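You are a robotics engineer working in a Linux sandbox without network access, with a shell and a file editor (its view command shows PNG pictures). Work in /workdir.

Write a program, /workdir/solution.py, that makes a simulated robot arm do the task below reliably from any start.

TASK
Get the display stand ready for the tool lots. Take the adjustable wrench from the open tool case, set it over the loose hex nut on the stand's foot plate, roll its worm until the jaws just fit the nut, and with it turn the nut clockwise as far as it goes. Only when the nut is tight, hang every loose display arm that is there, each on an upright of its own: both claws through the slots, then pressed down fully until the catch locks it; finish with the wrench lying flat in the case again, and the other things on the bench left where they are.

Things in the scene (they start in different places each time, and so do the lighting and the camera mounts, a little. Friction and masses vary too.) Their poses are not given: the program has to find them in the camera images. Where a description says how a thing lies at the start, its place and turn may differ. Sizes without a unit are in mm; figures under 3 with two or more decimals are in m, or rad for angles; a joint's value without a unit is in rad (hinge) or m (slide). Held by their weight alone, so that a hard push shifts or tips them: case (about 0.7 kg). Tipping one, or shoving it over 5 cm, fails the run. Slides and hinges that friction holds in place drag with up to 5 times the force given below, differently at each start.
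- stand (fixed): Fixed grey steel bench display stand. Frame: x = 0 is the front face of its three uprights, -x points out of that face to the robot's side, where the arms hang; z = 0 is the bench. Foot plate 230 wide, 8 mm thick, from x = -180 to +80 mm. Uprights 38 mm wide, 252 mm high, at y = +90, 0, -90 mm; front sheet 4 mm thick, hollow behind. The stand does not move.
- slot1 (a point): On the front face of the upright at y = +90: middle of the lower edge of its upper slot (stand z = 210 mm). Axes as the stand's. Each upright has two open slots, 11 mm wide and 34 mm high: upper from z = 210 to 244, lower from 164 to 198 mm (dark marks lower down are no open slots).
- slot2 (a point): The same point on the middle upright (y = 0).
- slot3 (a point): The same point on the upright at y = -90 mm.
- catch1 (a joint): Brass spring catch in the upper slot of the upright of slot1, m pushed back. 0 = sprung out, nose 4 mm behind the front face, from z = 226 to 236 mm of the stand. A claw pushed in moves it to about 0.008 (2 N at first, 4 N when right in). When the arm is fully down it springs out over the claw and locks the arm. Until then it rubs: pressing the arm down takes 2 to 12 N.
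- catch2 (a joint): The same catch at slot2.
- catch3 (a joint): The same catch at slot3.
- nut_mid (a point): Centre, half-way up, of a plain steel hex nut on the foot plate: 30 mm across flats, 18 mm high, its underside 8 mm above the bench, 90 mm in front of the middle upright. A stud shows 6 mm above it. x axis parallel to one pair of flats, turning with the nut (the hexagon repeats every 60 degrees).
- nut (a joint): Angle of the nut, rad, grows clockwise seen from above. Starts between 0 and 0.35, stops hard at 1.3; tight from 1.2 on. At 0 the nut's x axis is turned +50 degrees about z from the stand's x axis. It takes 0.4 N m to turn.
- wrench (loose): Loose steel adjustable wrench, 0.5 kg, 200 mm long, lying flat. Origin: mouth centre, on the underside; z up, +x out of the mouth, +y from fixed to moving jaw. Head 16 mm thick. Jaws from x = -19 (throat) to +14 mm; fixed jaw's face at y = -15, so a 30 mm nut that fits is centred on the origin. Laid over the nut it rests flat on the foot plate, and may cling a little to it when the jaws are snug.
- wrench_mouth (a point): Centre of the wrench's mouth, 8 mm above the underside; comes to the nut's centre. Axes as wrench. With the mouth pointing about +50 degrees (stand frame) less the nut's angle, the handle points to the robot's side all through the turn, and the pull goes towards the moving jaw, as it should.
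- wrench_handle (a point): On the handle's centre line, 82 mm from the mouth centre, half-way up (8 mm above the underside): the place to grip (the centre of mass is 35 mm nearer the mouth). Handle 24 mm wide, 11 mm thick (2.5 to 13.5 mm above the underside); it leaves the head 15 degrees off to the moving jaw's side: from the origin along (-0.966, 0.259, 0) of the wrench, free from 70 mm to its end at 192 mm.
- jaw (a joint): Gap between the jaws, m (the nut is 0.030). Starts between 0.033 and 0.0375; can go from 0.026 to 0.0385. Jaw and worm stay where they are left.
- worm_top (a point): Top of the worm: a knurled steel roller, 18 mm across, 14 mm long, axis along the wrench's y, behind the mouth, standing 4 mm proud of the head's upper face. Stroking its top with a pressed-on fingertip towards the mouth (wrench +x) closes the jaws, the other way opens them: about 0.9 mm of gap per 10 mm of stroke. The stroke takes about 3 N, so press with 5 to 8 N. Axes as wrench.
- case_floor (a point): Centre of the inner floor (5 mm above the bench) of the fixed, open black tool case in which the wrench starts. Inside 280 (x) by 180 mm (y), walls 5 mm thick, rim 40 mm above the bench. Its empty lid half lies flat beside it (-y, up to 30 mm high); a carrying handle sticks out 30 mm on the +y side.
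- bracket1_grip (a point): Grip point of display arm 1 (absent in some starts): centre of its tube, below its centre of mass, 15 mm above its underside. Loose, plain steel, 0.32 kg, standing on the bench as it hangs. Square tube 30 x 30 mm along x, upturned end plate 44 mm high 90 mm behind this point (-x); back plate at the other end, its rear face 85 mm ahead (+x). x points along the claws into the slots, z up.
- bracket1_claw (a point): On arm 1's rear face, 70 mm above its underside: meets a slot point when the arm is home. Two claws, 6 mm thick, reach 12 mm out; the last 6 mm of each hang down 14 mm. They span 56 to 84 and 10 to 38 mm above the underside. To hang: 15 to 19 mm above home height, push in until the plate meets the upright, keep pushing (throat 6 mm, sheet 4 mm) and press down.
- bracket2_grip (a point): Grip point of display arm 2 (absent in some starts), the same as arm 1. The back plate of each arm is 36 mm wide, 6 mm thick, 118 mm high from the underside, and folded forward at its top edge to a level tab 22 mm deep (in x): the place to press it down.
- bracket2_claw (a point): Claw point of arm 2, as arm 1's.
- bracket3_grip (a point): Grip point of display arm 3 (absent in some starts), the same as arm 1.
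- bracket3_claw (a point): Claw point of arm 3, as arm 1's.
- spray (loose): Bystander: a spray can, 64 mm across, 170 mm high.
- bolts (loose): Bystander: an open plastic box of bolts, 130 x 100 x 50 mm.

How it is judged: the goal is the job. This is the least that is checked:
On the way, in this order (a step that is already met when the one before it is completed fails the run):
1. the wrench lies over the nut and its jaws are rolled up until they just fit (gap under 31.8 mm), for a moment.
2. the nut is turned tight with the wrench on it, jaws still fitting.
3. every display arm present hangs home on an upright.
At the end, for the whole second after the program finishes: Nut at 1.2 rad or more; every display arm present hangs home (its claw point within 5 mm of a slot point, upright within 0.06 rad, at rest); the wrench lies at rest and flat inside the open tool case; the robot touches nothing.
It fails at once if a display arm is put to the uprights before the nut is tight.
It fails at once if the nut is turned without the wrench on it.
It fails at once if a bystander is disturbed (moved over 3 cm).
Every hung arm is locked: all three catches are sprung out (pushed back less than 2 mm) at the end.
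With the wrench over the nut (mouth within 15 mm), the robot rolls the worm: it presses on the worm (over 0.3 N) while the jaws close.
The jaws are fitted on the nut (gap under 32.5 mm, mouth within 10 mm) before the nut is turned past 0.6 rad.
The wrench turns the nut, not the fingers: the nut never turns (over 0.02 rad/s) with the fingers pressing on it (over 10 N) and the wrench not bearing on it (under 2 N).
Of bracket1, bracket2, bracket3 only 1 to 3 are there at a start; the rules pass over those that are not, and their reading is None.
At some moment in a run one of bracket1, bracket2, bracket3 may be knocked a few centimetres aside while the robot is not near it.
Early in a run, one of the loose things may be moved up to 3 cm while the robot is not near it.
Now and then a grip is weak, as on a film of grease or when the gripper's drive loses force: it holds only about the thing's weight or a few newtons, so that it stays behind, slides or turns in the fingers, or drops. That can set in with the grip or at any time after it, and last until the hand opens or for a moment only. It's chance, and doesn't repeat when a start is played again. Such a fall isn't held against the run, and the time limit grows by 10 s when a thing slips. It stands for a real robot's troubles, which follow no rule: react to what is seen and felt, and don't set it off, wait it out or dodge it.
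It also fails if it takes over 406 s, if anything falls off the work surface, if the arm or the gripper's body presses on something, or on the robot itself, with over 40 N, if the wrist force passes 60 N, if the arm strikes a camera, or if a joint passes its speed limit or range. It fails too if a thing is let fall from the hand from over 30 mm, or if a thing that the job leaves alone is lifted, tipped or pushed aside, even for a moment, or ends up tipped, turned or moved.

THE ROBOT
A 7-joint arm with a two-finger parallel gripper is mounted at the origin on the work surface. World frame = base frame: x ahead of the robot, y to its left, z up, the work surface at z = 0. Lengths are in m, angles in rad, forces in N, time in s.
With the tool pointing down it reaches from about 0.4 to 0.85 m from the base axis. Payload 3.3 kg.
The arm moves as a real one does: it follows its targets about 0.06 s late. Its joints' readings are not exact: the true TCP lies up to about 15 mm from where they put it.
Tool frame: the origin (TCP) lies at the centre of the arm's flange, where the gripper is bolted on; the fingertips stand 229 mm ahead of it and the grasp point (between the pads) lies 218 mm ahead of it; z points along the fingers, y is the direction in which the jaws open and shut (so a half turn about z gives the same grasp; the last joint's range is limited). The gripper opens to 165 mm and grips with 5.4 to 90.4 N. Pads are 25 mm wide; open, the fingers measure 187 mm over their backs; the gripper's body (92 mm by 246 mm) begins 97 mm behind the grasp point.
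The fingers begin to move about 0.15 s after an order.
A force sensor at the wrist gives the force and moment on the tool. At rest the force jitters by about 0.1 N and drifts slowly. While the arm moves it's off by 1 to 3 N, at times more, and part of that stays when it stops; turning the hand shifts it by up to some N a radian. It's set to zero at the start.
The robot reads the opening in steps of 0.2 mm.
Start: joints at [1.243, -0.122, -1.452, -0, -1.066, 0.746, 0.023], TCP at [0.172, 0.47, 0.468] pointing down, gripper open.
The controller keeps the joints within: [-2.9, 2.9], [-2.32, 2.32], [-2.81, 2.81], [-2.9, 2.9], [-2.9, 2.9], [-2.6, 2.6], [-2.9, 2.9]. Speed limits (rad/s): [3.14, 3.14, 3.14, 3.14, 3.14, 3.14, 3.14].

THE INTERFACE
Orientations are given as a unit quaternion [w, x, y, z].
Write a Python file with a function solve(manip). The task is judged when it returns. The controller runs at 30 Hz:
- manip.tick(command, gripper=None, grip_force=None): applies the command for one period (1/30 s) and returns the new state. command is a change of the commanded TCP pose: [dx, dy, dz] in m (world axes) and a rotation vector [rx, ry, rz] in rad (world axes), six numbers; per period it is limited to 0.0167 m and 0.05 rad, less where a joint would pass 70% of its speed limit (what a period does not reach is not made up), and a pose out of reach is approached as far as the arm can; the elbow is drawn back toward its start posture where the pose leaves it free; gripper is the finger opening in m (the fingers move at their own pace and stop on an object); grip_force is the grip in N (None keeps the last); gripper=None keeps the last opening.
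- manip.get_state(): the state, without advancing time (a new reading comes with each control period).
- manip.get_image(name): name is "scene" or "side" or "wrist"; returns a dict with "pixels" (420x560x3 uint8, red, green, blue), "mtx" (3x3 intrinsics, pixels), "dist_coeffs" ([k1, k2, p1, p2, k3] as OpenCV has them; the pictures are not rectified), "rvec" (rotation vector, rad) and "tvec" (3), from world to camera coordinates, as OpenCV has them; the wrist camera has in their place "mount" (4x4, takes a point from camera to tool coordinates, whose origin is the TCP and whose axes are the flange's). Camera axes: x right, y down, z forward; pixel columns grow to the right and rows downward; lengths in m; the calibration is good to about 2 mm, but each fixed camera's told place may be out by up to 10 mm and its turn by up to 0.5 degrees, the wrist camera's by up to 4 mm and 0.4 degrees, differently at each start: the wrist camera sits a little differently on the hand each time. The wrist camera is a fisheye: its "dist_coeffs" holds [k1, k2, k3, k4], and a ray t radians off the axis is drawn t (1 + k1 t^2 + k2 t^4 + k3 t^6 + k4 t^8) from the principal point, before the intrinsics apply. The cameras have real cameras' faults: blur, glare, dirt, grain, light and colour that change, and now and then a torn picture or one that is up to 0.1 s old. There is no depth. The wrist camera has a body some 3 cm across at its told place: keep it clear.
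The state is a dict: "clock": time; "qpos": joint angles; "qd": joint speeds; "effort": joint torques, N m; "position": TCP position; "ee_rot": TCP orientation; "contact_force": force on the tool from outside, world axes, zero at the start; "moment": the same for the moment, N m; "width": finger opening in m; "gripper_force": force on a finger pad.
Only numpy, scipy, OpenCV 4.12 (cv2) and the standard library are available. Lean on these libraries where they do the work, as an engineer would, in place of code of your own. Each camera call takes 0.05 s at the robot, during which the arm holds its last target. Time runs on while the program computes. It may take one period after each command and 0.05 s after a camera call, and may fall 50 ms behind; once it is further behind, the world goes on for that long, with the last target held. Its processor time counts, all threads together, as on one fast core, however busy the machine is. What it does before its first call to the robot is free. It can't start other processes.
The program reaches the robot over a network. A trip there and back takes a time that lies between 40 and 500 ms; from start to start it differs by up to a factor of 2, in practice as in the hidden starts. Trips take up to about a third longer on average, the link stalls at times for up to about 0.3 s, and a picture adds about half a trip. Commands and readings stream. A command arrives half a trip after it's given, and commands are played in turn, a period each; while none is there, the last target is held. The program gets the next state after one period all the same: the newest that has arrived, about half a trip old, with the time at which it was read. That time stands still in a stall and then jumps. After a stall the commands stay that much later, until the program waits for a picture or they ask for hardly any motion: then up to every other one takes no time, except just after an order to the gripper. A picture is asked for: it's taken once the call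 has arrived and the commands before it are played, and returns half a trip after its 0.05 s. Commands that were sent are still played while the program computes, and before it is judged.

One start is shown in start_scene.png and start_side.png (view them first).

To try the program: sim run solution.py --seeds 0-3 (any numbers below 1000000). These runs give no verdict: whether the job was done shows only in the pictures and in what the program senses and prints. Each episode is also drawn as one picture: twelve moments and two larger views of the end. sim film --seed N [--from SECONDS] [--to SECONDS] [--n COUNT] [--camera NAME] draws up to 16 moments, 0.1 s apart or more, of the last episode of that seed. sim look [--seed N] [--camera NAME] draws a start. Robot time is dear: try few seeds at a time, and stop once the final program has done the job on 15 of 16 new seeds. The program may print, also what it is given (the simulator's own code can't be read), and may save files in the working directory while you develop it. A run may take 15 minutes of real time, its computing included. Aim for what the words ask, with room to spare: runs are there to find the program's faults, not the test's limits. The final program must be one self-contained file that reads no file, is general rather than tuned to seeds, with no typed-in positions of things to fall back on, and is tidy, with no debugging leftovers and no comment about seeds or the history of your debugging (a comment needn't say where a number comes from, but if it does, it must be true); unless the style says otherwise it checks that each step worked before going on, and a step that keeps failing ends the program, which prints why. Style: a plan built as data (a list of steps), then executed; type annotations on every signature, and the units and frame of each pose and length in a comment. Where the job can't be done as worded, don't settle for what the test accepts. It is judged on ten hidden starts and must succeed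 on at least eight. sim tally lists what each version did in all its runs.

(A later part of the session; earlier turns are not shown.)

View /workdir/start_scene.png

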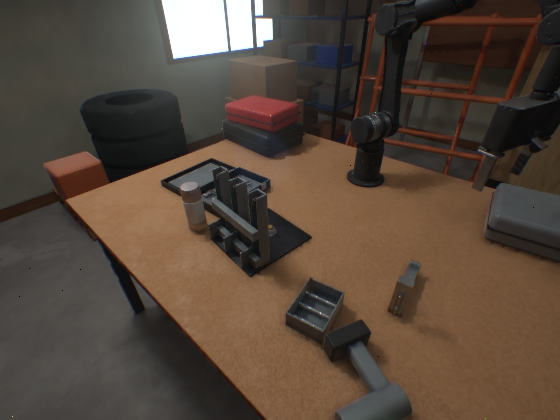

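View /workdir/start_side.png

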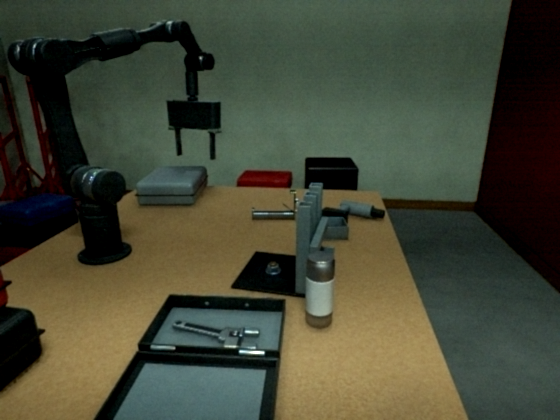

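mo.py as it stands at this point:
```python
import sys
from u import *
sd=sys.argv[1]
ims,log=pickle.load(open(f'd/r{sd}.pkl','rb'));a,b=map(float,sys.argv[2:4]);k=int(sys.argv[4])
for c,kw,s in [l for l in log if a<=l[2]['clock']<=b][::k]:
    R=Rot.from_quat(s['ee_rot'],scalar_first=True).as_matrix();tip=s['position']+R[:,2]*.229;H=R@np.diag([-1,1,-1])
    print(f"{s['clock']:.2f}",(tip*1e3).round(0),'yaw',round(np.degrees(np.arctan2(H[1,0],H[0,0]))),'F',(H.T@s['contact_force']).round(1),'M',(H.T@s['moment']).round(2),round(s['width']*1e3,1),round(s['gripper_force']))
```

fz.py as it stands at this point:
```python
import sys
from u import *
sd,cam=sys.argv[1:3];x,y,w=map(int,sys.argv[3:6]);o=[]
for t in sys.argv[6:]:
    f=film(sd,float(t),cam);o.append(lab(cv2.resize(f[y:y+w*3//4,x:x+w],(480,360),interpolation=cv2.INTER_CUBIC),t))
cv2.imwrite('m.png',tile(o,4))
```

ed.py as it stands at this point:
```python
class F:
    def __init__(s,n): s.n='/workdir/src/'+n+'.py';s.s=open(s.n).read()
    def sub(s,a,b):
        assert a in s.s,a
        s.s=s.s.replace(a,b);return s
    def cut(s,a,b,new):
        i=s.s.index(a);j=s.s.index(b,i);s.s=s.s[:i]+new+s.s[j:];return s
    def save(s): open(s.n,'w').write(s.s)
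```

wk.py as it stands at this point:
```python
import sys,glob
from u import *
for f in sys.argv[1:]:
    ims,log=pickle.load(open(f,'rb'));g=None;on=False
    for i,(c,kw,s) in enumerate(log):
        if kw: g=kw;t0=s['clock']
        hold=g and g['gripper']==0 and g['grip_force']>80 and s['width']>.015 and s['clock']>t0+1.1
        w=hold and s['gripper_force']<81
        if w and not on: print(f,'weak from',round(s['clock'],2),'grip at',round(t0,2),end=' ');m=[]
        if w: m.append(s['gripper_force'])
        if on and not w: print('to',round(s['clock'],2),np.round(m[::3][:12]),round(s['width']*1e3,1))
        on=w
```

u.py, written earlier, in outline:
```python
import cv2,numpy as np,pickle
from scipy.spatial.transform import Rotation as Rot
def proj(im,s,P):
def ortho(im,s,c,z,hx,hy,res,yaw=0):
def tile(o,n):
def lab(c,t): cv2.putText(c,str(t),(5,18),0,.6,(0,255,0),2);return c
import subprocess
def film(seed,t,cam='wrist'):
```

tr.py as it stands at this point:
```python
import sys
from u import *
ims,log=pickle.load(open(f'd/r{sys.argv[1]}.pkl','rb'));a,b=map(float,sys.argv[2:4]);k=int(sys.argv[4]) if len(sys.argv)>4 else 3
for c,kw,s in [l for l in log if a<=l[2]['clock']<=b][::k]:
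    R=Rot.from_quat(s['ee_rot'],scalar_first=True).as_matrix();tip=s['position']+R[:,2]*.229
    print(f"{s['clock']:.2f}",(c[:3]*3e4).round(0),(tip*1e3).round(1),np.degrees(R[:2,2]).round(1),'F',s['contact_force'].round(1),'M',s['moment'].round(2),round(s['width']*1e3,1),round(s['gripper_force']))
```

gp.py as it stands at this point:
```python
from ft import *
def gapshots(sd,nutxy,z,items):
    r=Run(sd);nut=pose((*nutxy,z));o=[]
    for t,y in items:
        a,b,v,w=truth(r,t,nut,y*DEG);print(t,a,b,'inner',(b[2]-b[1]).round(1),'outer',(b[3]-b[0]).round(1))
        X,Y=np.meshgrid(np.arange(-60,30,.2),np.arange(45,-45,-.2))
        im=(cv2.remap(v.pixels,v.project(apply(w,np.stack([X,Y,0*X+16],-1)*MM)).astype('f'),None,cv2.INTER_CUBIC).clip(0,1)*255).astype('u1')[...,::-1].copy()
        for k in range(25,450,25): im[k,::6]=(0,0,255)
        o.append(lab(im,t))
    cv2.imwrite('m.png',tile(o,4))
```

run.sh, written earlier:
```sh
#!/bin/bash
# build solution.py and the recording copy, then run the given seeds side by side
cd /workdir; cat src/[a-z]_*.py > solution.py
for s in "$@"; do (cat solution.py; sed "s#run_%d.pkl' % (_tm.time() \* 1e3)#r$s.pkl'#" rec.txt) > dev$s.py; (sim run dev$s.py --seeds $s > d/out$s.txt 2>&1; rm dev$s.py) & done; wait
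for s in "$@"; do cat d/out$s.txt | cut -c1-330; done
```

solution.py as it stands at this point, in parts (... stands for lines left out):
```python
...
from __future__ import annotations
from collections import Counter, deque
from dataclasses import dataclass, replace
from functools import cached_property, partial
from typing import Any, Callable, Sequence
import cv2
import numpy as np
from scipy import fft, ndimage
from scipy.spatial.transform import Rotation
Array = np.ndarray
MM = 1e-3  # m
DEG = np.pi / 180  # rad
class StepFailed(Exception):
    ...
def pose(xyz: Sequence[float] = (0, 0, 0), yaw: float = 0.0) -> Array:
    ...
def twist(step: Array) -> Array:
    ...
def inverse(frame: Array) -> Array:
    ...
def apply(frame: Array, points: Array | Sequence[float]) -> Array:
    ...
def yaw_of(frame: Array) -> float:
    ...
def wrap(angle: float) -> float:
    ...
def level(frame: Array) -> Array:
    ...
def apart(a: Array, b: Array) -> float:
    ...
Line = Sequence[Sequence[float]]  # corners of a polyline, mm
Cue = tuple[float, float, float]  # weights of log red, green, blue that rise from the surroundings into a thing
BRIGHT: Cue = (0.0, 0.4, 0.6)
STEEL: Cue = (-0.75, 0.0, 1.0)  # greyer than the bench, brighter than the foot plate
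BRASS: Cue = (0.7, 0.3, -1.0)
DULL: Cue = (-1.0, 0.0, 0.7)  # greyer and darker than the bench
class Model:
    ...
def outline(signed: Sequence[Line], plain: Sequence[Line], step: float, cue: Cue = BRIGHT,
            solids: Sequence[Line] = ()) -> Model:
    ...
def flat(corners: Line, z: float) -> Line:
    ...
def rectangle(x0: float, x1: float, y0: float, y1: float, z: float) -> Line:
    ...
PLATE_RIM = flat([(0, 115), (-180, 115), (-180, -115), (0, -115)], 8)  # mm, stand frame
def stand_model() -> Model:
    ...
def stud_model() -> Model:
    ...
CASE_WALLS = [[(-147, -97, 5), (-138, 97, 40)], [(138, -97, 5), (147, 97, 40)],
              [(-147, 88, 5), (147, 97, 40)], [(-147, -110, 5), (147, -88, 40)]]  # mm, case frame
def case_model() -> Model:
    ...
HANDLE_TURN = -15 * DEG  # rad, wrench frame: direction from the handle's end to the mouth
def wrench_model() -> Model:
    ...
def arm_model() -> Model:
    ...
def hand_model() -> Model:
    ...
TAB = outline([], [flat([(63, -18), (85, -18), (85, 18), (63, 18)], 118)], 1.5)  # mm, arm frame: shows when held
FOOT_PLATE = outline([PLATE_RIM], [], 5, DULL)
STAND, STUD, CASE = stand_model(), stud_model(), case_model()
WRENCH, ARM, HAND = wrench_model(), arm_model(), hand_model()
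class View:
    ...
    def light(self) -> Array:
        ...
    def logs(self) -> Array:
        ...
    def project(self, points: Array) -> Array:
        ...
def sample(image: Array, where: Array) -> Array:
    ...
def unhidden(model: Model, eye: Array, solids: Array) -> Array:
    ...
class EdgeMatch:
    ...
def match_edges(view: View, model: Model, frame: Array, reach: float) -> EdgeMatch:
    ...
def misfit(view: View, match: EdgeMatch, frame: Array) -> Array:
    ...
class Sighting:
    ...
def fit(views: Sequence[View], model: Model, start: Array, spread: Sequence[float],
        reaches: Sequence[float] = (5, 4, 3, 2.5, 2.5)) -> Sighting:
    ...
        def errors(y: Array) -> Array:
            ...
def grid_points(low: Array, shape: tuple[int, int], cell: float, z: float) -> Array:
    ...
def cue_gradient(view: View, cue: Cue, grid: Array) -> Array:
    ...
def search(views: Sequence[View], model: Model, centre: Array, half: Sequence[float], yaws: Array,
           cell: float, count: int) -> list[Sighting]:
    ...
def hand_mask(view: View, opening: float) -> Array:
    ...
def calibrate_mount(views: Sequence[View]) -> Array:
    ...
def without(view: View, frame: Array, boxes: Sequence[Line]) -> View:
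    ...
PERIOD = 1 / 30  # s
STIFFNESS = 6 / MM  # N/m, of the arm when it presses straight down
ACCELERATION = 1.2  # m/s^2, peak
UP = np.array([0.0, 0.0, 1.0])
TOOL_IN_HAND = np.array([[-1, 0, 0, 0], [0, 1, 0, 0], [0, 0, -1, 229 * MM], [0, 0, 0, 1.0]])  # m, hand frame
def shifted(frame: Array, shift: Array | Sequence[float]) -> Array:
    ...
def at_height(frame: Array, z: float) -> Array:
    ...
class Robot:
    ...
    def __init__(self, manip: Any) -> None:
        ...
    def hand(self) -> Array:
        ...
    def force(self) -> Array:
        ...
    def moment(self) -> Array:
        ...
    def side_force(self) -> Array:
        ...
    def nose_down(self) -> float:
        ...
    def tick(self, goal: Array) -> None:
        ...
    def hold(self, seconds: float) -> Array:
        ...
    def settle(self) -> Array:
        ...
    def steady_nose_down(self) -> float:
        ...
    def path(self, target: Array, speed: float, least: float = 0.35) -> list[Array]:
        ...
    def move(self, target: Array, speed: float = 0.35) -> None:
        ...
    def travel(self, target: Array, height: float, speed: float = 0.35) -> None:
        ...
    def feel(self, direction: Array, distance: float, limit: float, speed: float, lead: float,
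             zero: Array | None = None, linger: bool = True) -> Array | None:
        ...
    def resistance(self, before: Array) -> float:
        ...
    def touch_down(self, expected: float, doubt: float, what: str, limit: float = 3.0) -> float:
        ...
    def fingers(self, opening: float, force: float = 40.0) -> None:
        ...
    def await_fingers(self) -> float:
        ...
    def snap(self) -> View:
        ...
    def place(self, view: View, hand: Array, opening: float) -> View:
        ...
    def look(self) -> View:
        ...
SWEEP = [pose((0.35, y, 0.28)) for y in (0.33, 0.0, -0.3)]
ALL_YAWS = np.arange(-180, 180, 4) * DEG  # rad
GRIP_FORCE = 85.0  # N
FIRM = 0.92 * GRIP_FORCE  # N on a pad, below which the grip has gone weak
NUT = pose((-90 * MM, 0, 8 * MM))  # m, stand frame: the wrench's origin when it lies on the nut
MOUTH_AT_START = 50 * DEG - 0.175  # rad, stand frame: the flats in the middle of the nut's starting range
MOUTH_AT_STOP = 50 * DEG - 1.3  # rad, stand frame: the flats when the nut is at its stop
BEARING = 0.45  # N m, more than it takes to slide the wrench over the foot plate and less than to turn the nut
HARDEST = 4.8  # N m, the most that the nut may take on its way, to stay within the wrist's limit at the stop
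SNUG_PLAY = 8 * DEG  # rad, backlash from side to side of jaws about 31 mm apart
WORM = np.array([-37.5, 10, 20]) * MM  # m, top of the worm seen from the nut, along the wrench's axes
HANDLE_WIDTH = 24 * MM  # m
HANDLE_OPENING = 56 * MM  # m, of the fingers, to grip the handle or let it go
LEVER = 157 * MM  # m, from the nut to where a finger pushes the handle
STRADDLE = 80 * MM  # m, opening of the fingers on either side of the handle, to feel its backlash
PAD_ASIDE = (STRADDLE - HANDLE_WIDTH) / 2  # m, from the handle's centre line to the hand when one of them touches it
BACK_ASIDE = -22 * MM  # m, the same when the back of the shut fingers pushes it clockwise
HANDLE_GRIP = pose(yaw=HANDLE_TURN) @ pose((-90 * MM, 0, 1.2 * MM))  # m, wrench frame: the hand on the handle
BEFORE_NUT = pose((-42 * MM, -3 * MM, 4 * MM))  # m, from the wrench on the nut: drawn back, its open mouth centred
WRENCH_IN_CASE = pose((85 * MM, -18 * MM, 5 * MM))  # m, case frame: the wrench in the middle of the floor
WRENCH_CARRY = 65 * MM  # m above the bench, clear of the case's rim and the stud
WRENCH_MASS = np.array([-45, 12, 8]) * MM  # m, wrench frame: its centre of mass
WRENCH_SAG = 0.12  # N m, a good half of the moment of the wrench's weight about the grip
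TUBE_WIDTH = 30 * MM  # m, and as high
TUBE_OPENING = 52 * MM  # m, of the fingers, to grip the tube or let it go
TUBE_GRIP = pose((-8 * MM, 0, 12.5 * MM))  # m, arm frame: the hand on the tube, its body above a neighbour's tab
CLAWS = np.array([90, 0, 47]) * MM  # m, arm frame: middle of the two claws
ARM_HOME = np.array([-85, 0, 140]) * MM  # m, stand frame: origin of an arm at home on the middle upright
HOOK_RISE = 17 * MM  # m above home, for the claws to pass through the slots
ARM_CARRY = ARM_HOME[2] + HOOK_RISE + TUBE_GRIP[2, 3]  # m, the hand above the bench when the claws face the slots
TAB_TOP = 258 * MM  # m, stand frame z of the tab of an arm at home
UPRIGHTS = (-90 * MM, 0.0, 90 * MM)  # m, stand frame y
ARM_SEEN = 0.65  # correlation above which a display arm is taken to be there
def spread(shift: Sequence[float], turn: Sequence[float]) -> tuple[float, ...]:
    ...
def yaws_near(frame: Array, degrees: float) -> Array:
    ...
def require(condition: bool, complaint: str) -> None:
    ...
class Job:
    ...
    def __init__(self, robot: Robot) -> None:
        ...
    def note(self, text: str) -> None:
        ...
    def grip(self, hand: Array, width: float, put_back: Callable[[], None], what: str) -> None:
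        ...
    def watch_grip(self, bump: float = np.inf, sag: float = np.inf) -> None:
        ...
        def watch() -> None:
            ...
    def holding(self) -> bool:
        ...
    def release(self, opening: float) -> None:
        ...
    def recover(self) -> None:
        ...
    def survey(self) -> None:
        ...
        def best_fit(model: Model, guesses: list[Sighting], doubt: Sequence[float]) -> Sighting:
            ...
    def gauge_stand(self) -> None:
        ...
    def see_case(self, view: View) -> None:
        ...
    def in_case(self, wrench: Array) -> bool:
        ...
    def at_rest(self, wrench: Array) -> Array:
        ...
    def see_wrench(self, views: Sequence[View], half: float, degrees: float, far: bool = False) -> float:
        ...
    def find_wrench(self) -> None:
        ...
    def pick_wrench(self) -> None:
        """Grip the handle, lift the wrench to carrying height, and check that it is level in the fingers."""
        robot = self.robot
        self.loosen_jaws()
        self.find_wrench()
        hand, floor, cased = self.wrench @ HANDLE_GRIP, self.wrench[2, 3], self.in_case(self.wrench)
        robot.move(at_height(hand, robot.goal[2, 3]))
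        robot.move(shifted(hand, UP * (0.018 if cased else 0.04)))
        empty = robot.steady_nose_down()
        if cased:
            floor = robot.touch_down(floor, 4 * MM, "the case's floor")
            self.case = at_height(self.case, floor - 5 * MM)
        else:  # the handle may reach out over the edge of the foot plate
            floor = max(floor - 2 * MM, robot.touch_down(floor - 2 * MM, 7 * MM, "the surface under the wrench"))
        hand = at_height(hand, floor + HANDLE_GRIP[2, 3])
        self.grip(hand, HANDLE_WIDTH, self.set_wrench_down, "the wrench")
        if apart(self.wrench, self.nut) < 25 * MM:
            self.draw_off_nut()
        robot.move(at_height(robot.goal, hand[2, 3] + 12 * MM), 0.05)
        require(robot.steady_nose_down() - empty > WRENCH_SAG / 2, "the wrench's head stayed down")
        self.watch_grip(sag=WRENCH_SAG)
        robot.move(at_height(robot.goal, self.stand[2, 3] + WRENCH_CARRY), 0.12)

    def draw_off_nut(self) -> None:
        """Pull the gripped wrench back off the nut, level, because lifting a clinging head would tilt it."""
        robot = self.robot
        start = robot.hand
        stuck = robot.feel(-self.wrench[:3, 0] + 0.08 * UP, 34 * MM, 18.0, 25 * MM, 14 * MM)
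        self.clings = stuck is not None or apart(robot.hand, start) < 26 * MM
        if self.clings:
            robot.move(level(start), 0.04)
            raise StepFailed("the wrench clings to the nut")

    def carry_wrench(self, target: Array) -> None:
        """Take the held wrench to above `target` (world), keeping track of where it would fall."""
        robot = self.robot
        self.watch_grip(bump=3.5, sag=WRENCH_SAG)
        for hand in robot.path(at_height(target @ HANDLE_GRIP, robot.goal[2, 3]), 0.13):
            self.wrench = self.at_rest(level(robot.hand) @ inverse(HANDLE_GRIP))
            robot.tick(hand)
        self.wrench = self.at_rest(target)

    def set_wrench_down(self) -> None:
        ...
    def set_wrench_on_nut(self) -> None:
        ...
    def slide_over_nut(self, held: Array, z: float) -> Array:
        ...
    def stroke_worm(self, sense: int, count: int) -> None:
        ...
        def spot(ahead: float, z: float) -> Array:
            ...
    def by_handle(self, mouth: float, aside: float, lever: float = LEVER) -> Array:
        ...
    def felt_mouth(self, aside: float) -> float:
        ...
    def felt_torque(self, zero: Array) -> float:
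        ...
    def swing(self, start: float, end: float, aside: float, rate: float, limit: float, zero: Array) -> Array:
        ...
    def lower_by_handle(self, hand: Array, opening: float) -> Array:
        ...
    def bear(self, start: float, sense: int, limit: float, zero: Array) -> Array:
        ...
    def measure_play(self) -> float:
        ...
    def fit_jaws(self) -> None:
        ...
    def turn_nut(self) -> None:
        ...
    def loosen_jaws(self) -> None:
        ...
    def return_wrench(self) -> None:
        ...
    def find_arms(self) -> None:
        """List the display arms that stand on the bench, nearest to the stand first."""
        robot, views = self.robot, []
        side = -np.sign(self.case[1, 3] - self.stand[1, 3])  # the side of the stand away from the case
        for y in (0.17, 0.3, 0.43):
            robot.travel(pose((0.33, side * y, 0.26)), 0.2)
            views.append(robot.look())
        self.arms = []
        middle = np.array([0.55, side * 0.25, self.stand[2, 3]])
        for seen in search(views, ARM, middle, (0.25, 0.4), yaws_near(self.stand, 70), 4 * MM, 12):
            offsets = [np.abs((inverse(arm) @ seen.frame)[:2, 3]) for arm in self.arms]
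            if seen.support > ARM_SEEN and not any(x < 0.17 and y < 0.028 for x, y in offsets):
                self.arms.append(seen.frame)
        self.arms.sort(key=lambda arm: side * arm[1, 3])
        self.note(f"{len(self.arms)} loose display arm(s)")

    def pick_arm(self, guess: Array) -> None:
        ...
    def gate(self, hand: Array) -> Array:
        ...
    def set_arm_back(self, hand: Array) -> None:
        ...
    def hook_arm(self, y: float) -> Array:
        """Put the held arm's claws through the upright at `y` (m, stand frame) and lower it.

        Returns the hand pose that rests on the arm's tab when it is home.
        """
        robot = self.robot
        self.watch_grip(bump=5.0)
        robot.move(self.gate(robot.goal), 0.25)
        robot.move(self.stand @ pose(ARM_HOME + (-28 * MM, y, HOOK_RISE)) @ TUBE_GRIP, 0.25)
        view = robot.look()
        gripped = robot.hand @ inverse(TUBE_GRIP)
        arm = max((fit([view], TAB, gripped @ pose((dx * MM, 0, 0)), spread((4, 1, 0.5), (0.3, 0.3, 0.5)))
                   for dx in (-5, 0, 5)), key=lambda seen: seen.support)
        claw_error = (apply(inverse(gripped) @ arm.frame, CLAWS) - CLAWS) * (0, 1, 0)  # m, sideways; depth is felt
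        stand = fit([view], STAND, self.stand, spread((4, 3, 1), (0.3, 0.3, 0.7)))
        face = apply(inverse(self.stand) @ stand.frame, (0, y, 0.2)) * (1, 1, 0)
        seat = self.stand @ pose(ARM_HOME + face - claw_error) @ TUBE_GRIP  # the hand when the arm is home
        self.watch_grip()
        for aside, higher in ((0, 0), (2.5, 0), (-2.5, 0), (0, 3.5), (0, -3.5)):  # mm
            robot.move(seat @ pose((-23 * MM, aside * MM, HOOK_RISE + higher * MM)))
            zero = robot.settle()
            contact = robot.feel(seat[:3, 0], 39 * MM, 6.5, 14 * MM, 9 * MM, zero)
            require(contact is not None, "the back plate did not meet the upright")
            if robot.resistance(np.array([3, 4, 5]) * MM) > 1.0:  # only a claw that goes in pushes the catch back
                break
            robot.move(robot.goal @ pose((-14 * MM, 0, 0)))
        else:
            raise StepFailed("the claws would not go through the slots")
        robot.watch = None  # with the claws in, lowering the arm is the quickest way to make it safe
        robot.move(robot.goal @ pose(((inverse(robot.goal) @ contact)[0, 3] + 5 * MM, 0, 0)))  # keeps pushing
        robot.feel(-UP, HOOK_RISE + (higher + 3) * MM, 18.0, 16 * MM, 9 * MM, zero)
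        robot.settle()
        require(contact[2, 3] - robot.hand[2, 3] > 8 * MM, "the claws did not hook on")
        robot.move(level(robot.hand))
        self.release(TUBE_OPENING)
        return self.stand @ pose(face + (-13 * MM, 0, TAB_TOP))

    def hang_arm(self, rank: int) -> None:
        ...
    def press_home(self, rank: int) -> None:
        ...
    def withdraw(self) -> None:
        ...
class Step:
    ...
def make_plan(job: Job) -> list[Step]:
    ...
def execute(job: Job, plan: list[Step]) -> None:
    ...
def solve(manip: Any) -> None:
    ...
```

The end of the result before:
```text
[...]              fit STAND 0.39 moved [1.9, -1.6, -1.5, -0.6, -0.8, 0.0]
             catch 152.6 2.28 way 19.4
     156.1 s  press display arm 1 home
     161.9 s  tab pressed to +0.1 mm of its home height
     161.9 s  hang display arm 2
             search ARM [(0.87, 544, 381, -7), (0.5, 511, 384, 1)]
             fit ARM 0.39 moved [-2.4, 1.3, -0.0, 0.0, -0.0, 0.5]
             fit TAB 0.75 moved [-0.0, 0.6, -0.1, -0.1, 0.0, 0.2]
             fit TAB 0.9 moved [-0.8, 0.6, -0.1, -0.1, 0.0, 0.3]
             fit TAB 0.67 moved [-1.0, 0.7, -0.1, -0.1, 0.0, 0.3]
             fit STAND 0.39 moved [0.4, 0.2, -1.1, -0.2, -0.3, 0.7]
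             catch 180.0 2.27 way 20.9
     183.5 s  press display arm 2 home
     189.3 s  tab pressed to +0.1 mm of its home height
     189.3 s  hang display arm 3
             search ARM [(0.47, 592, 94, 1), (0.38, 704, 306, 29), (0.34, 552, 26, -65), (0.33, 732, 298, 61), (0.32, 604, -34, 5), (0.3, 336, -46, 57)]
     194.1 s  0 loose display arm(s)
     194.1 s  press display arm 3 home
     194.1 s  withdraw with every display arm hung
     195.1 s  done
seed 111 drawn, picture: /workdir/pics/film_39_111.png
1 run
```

```bash
cd /workdir && python3 mo.py 111 91 99.6 4;  python3 fz.py 111 side 170 150 260 10 66 70 96 98.5 104 112 130
```

View /workdir/m.png

```text
91.02 [524.  46.  68.] yaw -39 F [ 0.2  0.3 -0.5] M [-0.01 -0.02 -0.  ] 55.9 0
91.14 [522.  46.  59.] yaw -39 F [ 0.1 -0.8 -1.6] M [-0.01 -0.01  0.01] 55.9 0
91.27 [522.  46.  57.] yaw -39 F [-0.2 -0.7  0.1] M [ 0.   -0.03 -0.  ] 55.9 0
91.40 [522.  46.  57.] yaw -39 F [-0.1 -0.6  0.2] M [-0.01 -0.01 -0.  ] 55.9 0
91.54 [522.  47.  57.] yaw -39 F [ 0.  -0.6  0.5] M [-0.02 -0.02 -0.  ] 55.9 0
91.67 [522.  47.  57.] yaw -39 F [-0.1 -0.4  0.3] M [-0.02 -0.01  0.  ] 55.9 0
91.81 [522.  47.  57.] yaw -39 F [ 0.1 -0.6  0.3] M [-0.01 -0.01 -0.01] 55.9 0
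91.94 [522.  47.  57.] yaw -39 F [ 0.2 -0.7  0.2] M [ 0.   -0.02 -0.  ] 55.9 0
92.08 [522.  47.  57.] yaw -39 F [ 0.1 -0.7  0.2] M [-0. -0. -0.] 55.9 0
92.21 [522.  47.  56.] yaw -39 F [ 0.4 -0.3  0.7] M [ 0.01 -0.02  0.  ] 55.9 0
92.34 [522.  47.  54.] yaw -39 F [ 0.9 -0.5 -0.5] M [-0.  0. -0.] 55.9 0
92.47 [522.  47.  51.] yaw -39 F [ 0.5 -1.4 -0.6] M [ 0.   -0.01 -0.02] 55.9 0
92.61 [522.  47.  47.] yaw -39 F [-0.  -1.1  0.1] M [-0.   -0.01 -0.01] 55.9 0
92.73 [522.  47.  45.] yaw -39 F [ 0.1 -0.9  0.1] M [-0.   -0.02 -0.  ] 55.9 0
92.87 [522.  47.  42.] yaw -39 F [-0.4 -0.  -0.1] M [ 0.   -0.02  0.01] 55.9 0
93.00 [522.  47.  39.] yaw -39 F [ 0.4 -1.  -0.1] M [ 0.01 -0.   -0.01] 55.9 0
93.13 [522.  47.  36.] yaw -39 F [ 0.2 -0.6  0.2] M [-0.01  0.01 -0.  ] 55.9 0
93.27 [522.  47.  33.] yaw -39 F [ 0.9 -0.3  0.1] M [-0.01 -0.01  0.  ] 55.9 0
93.39 [522.  47.  30.] yaw -39 F [-0.1 -0.4  0.9] M [ 0.01 -0.    0.01] 55.9 0
93.54 [522.  47.  27.] yaw -39 F [ 0.8 -1.   0.3] M [ 0.01 -0.01  0.01] 55.9 0
93.66 [522.  47.  25.] yaw -39 F [ 0.3 -0.8  0.1] M [ 0.01 -0.02 -0.  ] 55.9 0
93.81 [522.  47.  21.] yaw -39 F [ 0.7 -0.7  0.3] M [ 0.01 -0.02  0.01] 55.9 0
93.94 [522.  47.  19.] yaw -39 F [ 0.5 -0.8  0.4] M [-0.   -0.01 -0.02] 55.9 0
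94.08 [522.  47.  19.] yaw -39 F [ 0.5 -0.9  0.5] M [ 0.01 -0.   -0.  ] 55.9 0
94.12 [522.  47.  18.] yaw -39 F [ 0.4 -1.2  0.4] M [ 0.01 -0.02 -0.01] 55.9 0
94.12 [522.  47.  18.] yaw -39 F [ 0.4 -1.2  0.4] M [ 0.01 -0.02 -0.01] 55.9 0
94.46 [522.  47.  17.] yaw -39 F [ 0.4 -1.  -0.2] M [ 0.   -0.02 -0.01] 55.9 0
94.61 [522.  47.  16.] yaw -39 F [ 0.2 -1.2 -0.2] M [ 0.01 -0.01 -0.  ] 55.9 0
94.74 [522.  47.  15.] yaw -39 F [ 0.3 -0.9  0.5] M [ 0.   -0.   -0.01] 55.9 0
94.88 [522.  47.  15.] yaw -39 F [-0.3 -1.   5.9] M [0.11 0.07 0.01] 55.9 3
95.00 [522.  47.  15.] yaw -39 F [-1.  -1.8 10.4] M [0.09 0.23 0.03] 55.9 5
95.14 [522.  47.  15.] yaw -39 F [-1.9 -2.9 15.6] M [-0.01  0.47  0.06] 55.9 8
95.27 [522.  47.  15.] yaw -39 F [-2.2 -3.1 16.7] M [-0.04  0.54  0.08] 55.9 8
95.42 [522.  47.  15.] yaw -39 F [-1.3 -2.5 14.7] M [0.08 0.36 0.04] 55.9 7
95.54 [522.  47.  15.] yaw -39 F [-0.6 -1.5 12.6] M [0.22 0.15 0.01] 55.9 6
95.67 [522.  47.  15.] yaw -39 F [-0.2 -1.1 10.7] M [0.22 0.12 0.02] 55.9 5
95.78 [522.  47.  15.] yaw -39 F [-0.2 -1.2  9.3] M [0.21 0.1  0.01] 55.9 5
95.92 [522.  47.  15.] yaw -39 F [-1.8  0.2  8.4] M [0.7 0.6 0.1] 54.9 4
96.08 [522.  49.  15.] yaw -40 F [0.9 2.8 5.4] M [-0.27  0.02 -1.07] 23.8 86
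96.21 [522.  49.  15.] yaw -40 F [0.1 0.5 6.4] M [ 0.51  0.08 -0.19] 23.6 86
96.33 [522.  49.  15.] yaw -40 F [-0.1  0.6  6.4] M [ 0.5   0.08 -0.2 ] 23.6 86
96.47 [522.  49.  15.] yaw -40 F [-0.1  0.6  6.5] M [ 0.5   0.08 -0.19] 23.6 86
96.61 [522.  49.  15.] yaw -40 F [0.  0.7 6.6] M [ 0.5   0.08 -0.19] 23.6 86
96.74 [522.  49.  15.] yaw -40 F [0.1 0.7 6.6] M [ 0.49  0.08 -0.2 ] 23.6 86
96.88 [521.  48.  15.] yaw -39 F [ 1.7 -0.  -1.9] M [ 0.35 -0.26  0.14] 23.5 84
97.01 [517.  48.  15.] yaw -40 F [ 1.6 -1.  -2.8] M [ 0.23 -0.12  0.05] 23.5 84
97.13 [514.  49.  16.] yaw -40 F [ 1.4 -0.2 -4.7] M [0.31 0.03 0.09] 23.5 84
97.28 [511.  50.  16.] yaw -40 F [ 2.1  0.1 -4.8] M [ 0.26 -0.25  0.18] 23.5 84
97.40 [509.  51.  17.] yaw -40 F [ 2.5  0.5 -5.3] M [ 0.3  -0.31  0.15] 23.5 84
97.53 [505.  53.  18.] yaw -40 F [ 1.2 -0.4 -4.9] M [ 0.13 -0.25  0.12] 23.5 84
97.67 [502.  54.  18.] yaw -40 F [ 1.5 -0.5 -4.6] M [-0.03 -0.27  0.05] 23.5 84
97.82 [498.  56.  18.] yaw -40 F [ 2.3 -1.1 -5.2] M [-0.09 -0.27  0.02] 23.5 84
97.94 [496.  57.  18.] yaw -40 F [ 2.4 -0.8 -4.7] M [-0.09 -0.28  0.03] 23.5 84
98.08 [493.  59.  19.] yaw -40 F [ 1.6 -1.3 -5. ] M [-0.07 -0.27  0.03] 23.5 84
98.21 [490.  60.  19.] yaw -40 F [ 1.1 -0.7 -4.3] M [-0.13 -0.14  0.02] 23.5 84
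98.34 [490.  60.  19.] yaw -40 F [ 1.7 -1.1 -4.5] M [-0.12 -0.19  0.04] 23.5 84
98.47 [490.  60.  19.] yaw -40 F [ 1.9 -1.1 -4.6] M [-0.11 -0.19  0.06] 23.5 84
98.61 [490.  60.  19.] yaw -40 F [ 1.9 -1.1 -5. ] M [-0.12 -0.21  0.04] 23.5 84
98.74 [489.  60.  21.] yaw -40 F [ 2.1 -1.6 -5.4] M [-0.16 -0.19  0.06] 23.5 84
98.88 [488.  60.  26.] yaw -40 F [ 0.9 -2.5 -4.4] M [-0.2  -0.11  0.1 ] 23.5 84
99.02 [489.  60.  28.] yaw -40 F [ 1.1 -1.4 -5. ] M [-0.21 -0.1   0.1 ] 23.5 84
99.14 [489.  60.  28.] yaw -40 F [ 1.1 -1.6 -5.4] M [-0.19 -0.1   0.08] 23.5 84
99.28 [489.  60.  28.] yaw -40 F [ 0.8 -2.  -4.6] M [-0.31 -0.04  0.14] 23.5 84
99.40 [490.  60.  28.] yaw -40 F [ 0.6 -2.2 -4.9] M [-0.35 -0.01  0.15] 23.5 84
99.53 [490.  60.  28.] yaw -40 F [ 0.4 -2.3 -4.6] M [-0.35  0.    0.16] 23.5 84
```

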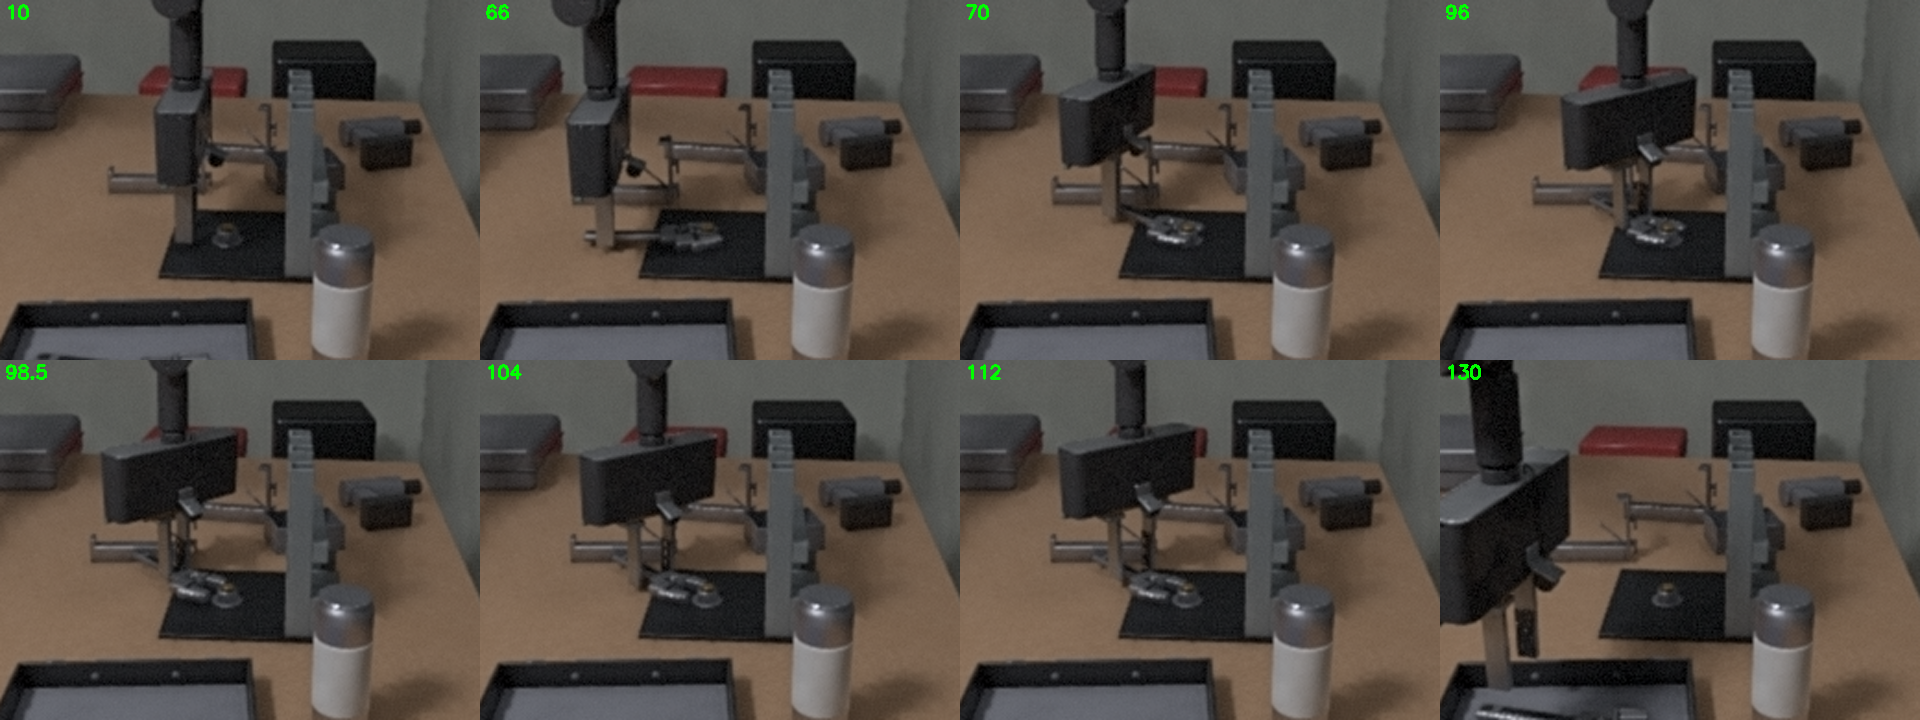

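```bash
cd /workdir && python3 - <<'E'
from ed import F
f=F('e_job')
f.sub("        empty = robot.steady_nose_down()\n","        empty, unloaded = robot.steady_nose_down(), robot.force\n")
f.cut('''        if apart(self.wrench, self.nut) < 25 * MM:
            self.draw_off_nut()''','''        require(robot.steady_nose_down() -''','''        if robot.feel(UP, 25 * MM, 12.0, 25 * MM, 10 * MM, unloaded) is not None:  # a harder pull would tilt it
            self.clings = apart(self.wrench, self.nut) < 14 * MM
            raise StepFailed("the wrench is stuck")
''')
f.cut("    def draw_off_nut","    def carry_wrench","")
f.sub("seat[:3, 0], 39 * MM","seat[:3, 0], 46 * MM").sub("pose((0.33, side * y, 0.26))","pose((0.3, side * y, 0.26))")
f.save()
E
cat src/[a-z]_*.py > solution.py; awk 'length>120{print FILENAME":"FNR}' solution.py; ./run.sh 111 21 | grep -v -E "search (WRENCH|CASE)|fit (WRENCH|CASE|TAB)" | cut -c1-160; python3 wk.py d/r21.pkl d/r111.pkl
```

```text
seed 111: ran (208.57 s, 1.14 s of it while the program computed)
  peaks (forces smoothed over 0.04 s; joint_speed as a share of its limit): {'wrist_N': 26.64, 'joint_speed': 0.39}
  printed:
       0.0 s  survey the bench
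             search FOOT_PLATE [(1.05, 685, -5, 2), (0.77, 555, -355, 10)]
       5.9 s  gauge the stand
             fit STAND 0.59 moved [-1.3, -1.8, -0.1, -0.1, -0.4, -0.1]
      12.7 s  set the wrench on the nut
             fit STUD 0.61 moved [-0.6, 1.3, 0.0, -0.0, -0.0, 0.0]
      34.1 s  fit the jaws
      61.1 s  backlash 4.5 degrees
      61.1 s  turn the nut
      74.4 s  wrench turned to -32.1 degrees, torque from 1.1 to 2.4 N m
      74.4 s  return the wrench
     113.0 s  the wrench is seen lying in the case
     113.0 s  hang display arm 1
             search ARM [(0.92, 544, 378, -5), (0.82, 424, 150, 9), (0.46, 588, 378, 1), (0.46, 616, 370, -7), (0.45, 592, 94, 1), (0.43, 372, 142, 11)]
     119.5 s  2 loose display arm(s)
             search ARM [(0.86, 427, 150, 9), (0.54, 469, 159, 9)]
             fit ARM 0.43 moved [1.1, 2.1, 0.0, 0.0, -0.0, -1.2]
     132.8 s  failed: the grip went weak
     142.7 s  hang display arm 1
             search ARM [(0.92, 544, 378, -5), (0.82, 424, 158, 7), (0.46, 616, 370, -7), (0.45, 592, 94, 1), (0.43, 376, 150, 11), (0.43, 468, 158, 1)]
     147.7 s  2 loose display arm(s)
             search ARM [(0.84, 424, 155, 7), (0.55, 466, 161, 7)]
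             fit ARM 0.41 moved [-1.6, 2.2, -0.0, 0.0, -0.0, -1.1]
             fit STAND 0.39 moved [1.7, -1.6, -1.6, -0.5, -0.7, 0.2]
             catch 163.9 2.24 way 18.6
     167.4 s  press display arm 1 home
     173.3 s  tab pressed to +0.2 mm of its home height
     173.3 s  hang display arm 2
             search ARM [(0.87, 544, 381, -7), (0.51, 511, 384, 1)]
             fit ARM 0.39 moved [-2.3, 0.8, -0.0, -0.0, -0.0, 0.4]
             fit STAND 0.38 moved [0.1, 0.1, -1.1, -0.2, -0.3, 0.8]
             catch 191.7 2.33 way 21.2
     195.2 s  press display arm 2 home
     201.2 s  tab pressed to +0.2 mm of its home height
     201.2 s  hang display arm 3
             search ARM [(0.48, 588, 94, 1), (0.36, 704, 306, 27), (0.36, 552, 26, -65), (0.3, 604, -34, 9), (0.3, 628, 50, 29), (0.3, 732, 294, 65)]
     206.0 s  0 loose display arm(s)
     206.0 s  press display arm 3 home
     206.0 s  withdraw with every display arm hung
     207.0 s  done
seed 111 drawn, picture: /workdir/pics/film_40_111.png
1 run
seed 21: ran (252.68 s, 1.21 s of it while the program computed)
  peaks (forces smoothed over 0.04 s; joint_speed as a share of its limit): {'wrist_N': 40.04, 'joint_speed': 0.37}
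  printed:
       0.0 s  survey the bench
             search FOOT_PLATE [(0.99, 710, 10, -6), (0.74, 515, -420, -8)]
       6.0 s  gauge the stand
             fit STAND 0.58 moved [0.1, 0.2, 0.2, -0.2, 0.1, -0.1]
      13.0 s  set the wrench on the nut
             fit STUD 0.56 moved [-6.7, -0.7, -0.0, 0.0, -0.0, -0.0]
      33.1 s  the fixed jaw's tip met the nut
      39.5 s  fit the jaws
      67.2 s  backlash 10.8 degrees
      92.3 s  backlash 8.5 degrees
     114.4 s  backlash 1.0 degrees
     114.4 s  turn the nut
     129.0 s  wrench turned to -25.4 degrees, torque from 2.0 to 3.2 N m
     129.0 s  return the wrench
     151.4 s  failed: the grip went weak
     156.8 s  return the wrench
     183.3 s  the wrench is seen lying in the case
     183.3 s  hang display arm 1
             search ARM [(0.93, 532, 318, -10), (0.93, 544, 402, -16), (0.52, 616, 122, -14), (0.48, 592, 386, -18), (0.47, 604, 306, -16), (0.47, 588, 310, -12
     190.0 s  2 loose display arm(s)
             search ARM [(0.84, 535, 321, -12), (0.53, 577, 309, -12)]
             fit ARM 0.54 moved [4.6, 0.7, 0.1, 0.0, 0.0, 1.6]
             fit STAND 0.41 moved [-0.1, -0.0, -0.8, -0.3, -0.7, 0.3]
             catch 207.7 2.28 way 31.2
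     211.2 s  press display arm 1 home
     217.2 s  tab pressed to +0.2 mm of its home height
     217.2 s  hang display arm 2
             search ARM [(0.89, 544, 402, -16), (0.59, 583, 390, -18)]
             fit ARM 0.51 moved [-1.9, 1.5, -0.0, 0.0, -0.0, -0.4]
             fit STAND 0.39 moved [-1.1, 0.5, -0.2, -0.4, -0.4, 0.3]
             catch 235.7 2.29 way 22.9
     239.3 s  press display arm 2 home
     245.2 s  tab pressed to +0.3 mm of its home height
     245.2 s  hang display arm 3
             search ARM [(0.51, 620, 118, -18), (0.43, 664, 122, -4), (0.39, 560, 62, -76), (0.37, 652, 430, -18), (0.35, 800, 434, -76), (0.35, 616, 50, 16)]
     250.1 s  0 loose display arm(s)
     250.1 s  press display arm 3 home
     250.1 s  withdraw with every display arm hung
     251.0 s  done
seed 21 drawn, picture: /workdir/pics/film_41_21.png
1 run
d/r21.pkl weak from 151.85 grip at 150.74 to 154.72 [23. 23. 23. 23. 23. 23. 23. 23. 23. 23. 23. 23.] 23.9
d/r111.pkl weak from 132.77 grip at 128.93 to 132.85 [64.] 29.5
```

```bash
cd /workdir && python3 - <<'E'
from u import *
ims,log=pickle.load(open('d/r21.pkl','rb'))
F=np.array([(l[2]['clock'],np.linalg.norm(l[2]['contact_force'])) for l in log]);print(F[F[:,1]>27][::4].round(1).tolist())
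E
python3 tr.py 21 121 127.5 5 | cut -c1-130; grep -A2 "turn the nut" d/out21.txt; python3 -c "
from gp import *
gapshots(21,(0.615,0.022),0.008,[(39.6,34),(114.6,38),(128.6,-32)])"
```

View /workdir/m.png

```text
[[126.7, 27.5], [155.2, 40.7], [155.3, 39.9], [155.5, 39.7], [155.6, 39.7], [155.7, 39.7], [155.9, 39.8], [156.0, 38.4], [156.1, 38.2], [156.3, 38.2], [156.4, 38.2]]
121.03 [ 5. 37.  0.] [451.6  23.4  20.3] [-0.4 -0.4] F [ 0.1 -7.4  4.1] M [-1.82  0.11  0.08] 0.5 4
121.17 [ 7. 36.  0.] [451.8  27.9  20.3] [-0.4 -0.5] F [-0.9 -7.6  3.7] M [-1.95  0.27  0.05] 0.5 4
121.36 [ 8. 36.  0.] [452.2  33.9  20.3] [-0.5 -0.5] F [-1.5 -8.3  5.1] M [-2.03  0.39  0.01] 0.5 4
121.53 [10. 36.  0.] [452.8  39.2  20.2] [-0.6 -0.6] F [-2.3 -9.7  5.8] M [-2.14  0.53 -0.02] 0.5 5
121.69 [11. 35.  0.] [453.7  45.   20.2] [-0.6 -0.6] F [ -1.7 -10.    5.3] M [-2.23  0.69 -0.02] 0.5 5
121.85 [13. 35.  0.] [454.7  50.4  20.2] [-0.7 -0.6] F [-3.9 -9.6  6.4] M [-2.28  0.84 -0.  ] 0.5 5
122.01 [14. 34.  0.] [455.9  55.7  20.2] [-0.8 -0.6] F [-4.7 -9.9  8. ] M [-2.34  1.   -0.01] 0.5 5
122.20 [15. 33.  0.] [457.4  62.   20.1] [-0.9 -0.7] F [-4.8 -9.8  9.2] M [-2.37  1.24  0.  ] 0.5 6
122.34 [17. 33.  0.] [458.8  66.6  20. ] [-1.  -0.7] F [ -5.5 -10.    9.8] M [-2.37  1.42  0.  ] 0.5 6
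122.52 [18. 32.  0.] [460.7  72.2  20. ] [-1.1 -0.7] F [ -5.8 -10.   10.5] M [-2.38  1.62  0.01] 0.5 6
122.69 [19. 31.  0.] [462.8  77.6  19.9] [-1.2 -0.7] F [-7.6 -9.9 10.8] M [-2.34  1.85  0.01] 0.5 6
122.86 [20. 30.  0.] [465.   82.8  19.7] [-1.3 -0.8] F [-9.4 -9.3 10.3] M [-2.18  2.06  0.01] 0.5 6
123.03 [21. 29.  0.] [467.6  88.   19.5] [-1.4 -0.8] F [-9.  -8.4 10.2] M [-1.99  2.25 -0.  ] 0.5 6
123.19 [0. 0. 0.] [469.9  92.7  19.3] [-1.5 -0.8] F [-9.9 -8.7 11.4] M [-1.95  2.49  0.01] 0.5 7
123.36 [0. 0. 0.] [472.9  97.8  19.2] [-1.6 -0.8] F [-10.5  -8.2  10.5] M [-1.74  2.58  0.02] 0.5 6
123.52 [0. 0. 0.] [473.7  98.9  19.1] [-1.5 -0.8] F [-10.   -7.4   9.8] M [-1.71  2.5   0.02] 0.5 6
123.69 [ 8. 10.  0.] [473.6  98.9  19.1] [-1.5 -0.8] F [-10.   -7.5   9.8] M [-1.71  2.55  0.02] 0.5 6
123.84 [ 8. 10.  0.] [474.1  99.8  19.1] [-1.6 -0.8] F [-10.4  -7.4  10. ] M [-1.72  2.59  0.02] 0.5 6
124.03 [ 8. 10.  0.] [475.3 101.6  19.1] [-1.6 -0.8] F [-10.9  -7.5  10.4] M [-1.65  2.71  0.03] 0.5 7
124.18 [ 8. 10.  0.] [476.6 103.4  18.9] [-1.6 -0.8] F [-10.7  -6.8   9. ] M [-1.48  2.57  0.02] 0.5 6
124.37 [ 9. 10.  0.] [477.9 105.4  18.9] [-1.6 -0.8] F [-10.8  -6.4  10.1] M [-1.48  2.69  0.03] 0.5 6
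124.53 [9. 9. 0.] [478.9 106.9  18.9] [-1.7 -0.8] F [-11.2  -6.2  11.1] M [-1.45  2.79  0.02] 0.5 6
124.69 [9. 9. 0.] [480.1 108.6  18.8] [-1.7 -0.8] F [-11.5  -5.8   9.5] M [-1.31  2.76  0.02] 0.5 6
124.83 [9. 9. 0.] [481.3 110.2  18.7] [-1.7 -0.7] F [-11.5  -5.3  10.1] M [-1.31  2.83  0.03] 0.5 6
125.03 [9. 9. 0.] [482.7 112.   18.7] [-1.7 -0.7] F [-11.6  -5.2   9.4] M [-1.2   2.87  0.03] 0.5 6
125.19 [9. 9. 0.] [484.5 114.3  18.6] [-1.7 -0.6] F [-11.6  -5.1   9.1] M [-1.2   2.75  0.02] 0.5 6
125.36 [9. 9. 0.] [486.  116.3  18.6] [-1.7 -0.6] F [-11.2  -5.1   8.5] M [-1.19  2.73  0.02] 0.5 6
125.53 [9. 9. 0.] [487.4 118.1  18.6] [-1.7 -0.5] F [-10.7  -4.9   9.5] M [-1.14  2.77  0.02] 0.5 6
125.67 [10.  8.  0.] [487.6 118.4  18.6] [-1.9 -0.7] F [-13.2  -5.9  11. ] M [-1.34  3.25  0.03] 0.5 7
125.85 [10.  8.  0.] [488.  118.7  18.5] [-2.  -0.8] F [-14.5  -6.7  10.9] M [-1.32  3.46  0.01] 0.5 7
126.00 [10.  8.  0.] [488.9 119.7  18.3] [-2.1 -0.8] F [-15.   -7.2  11.4] M [-1.64  3.68  0.01] 0.5 8
126.20 [10.  8.  0.] [489.4 120.6  18.2] [-2.3 -0.9] F [-16.5  -9.   12.8] M [-2.06  3.96  0.  ] 0.5 9
126.35 [10.  8.  0.] [490.3 121.5  18.1] [-2.4 -0.9] F [-16.6  -9.5  13.3] M [-2.15  4.13  0.02] 0.5 10
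126.53 [10.  8.  0.] [491.  122.4  18. ] [-2.5 -1. ] F [-17.5 -10.1  14.1] M [-2.28  4.4   0.02] 0.5 11
126.67 [-16.  -9.   0.] [491.2 122.8  18. ] [-2.7 -1.1] F [-19.8 -11.1  15.5] M [-2.55  4.76  0.01] 0.5 12
126.86 [-39. -23.   0.] [492.4 123.9  17.9] [-2.7 -1.1] F [-19.6  -9.5  15.3] M [-2.29  4.79  0.02] 0.5 11
127.01 [-50. -29.   0.] [492.5 123.8  18.2] [-2.4 -1. ] F [-14.2  -7.6   8.2] M [-1.92  3.45  0.03] 0.5 8
127.20 [-50. -29.   0.] [492.  123.   18.5] [-1.5 -0.6] F [-6.7 -4.9  1. ] M [-1.03  1.59 -0.01] 0.5 4
127.34 [-39. -23.   0.] [490.4 121.1  19. ] [-0.8 -0.3] F [-1.7 -3.  -1. ] M [-0.68  0.38 -0.02] 0.5 1
     114.4 s  turn the nut
             search WRENCH [(0.32, 614, 22, -32)]
             fit WRENCH 0.47 moved [-2.2, 0.0, -0.0, -0.0, -0.0, 0.4]
39.6 [ 3.9  0.5 34.9] [-32.3 -16.3  22.1  39. ] inner 38.4 outer 71.3
114.6 [ 4.7  0.8 36.1] [-30.8 -15.4  20.1  33.1] inner 35.5 outer 63.9
128.6 [  1.6  -0.2 -32.8] [-32.7 -14.3  20.3  35.9] inner 34.6 outer 68.6
```

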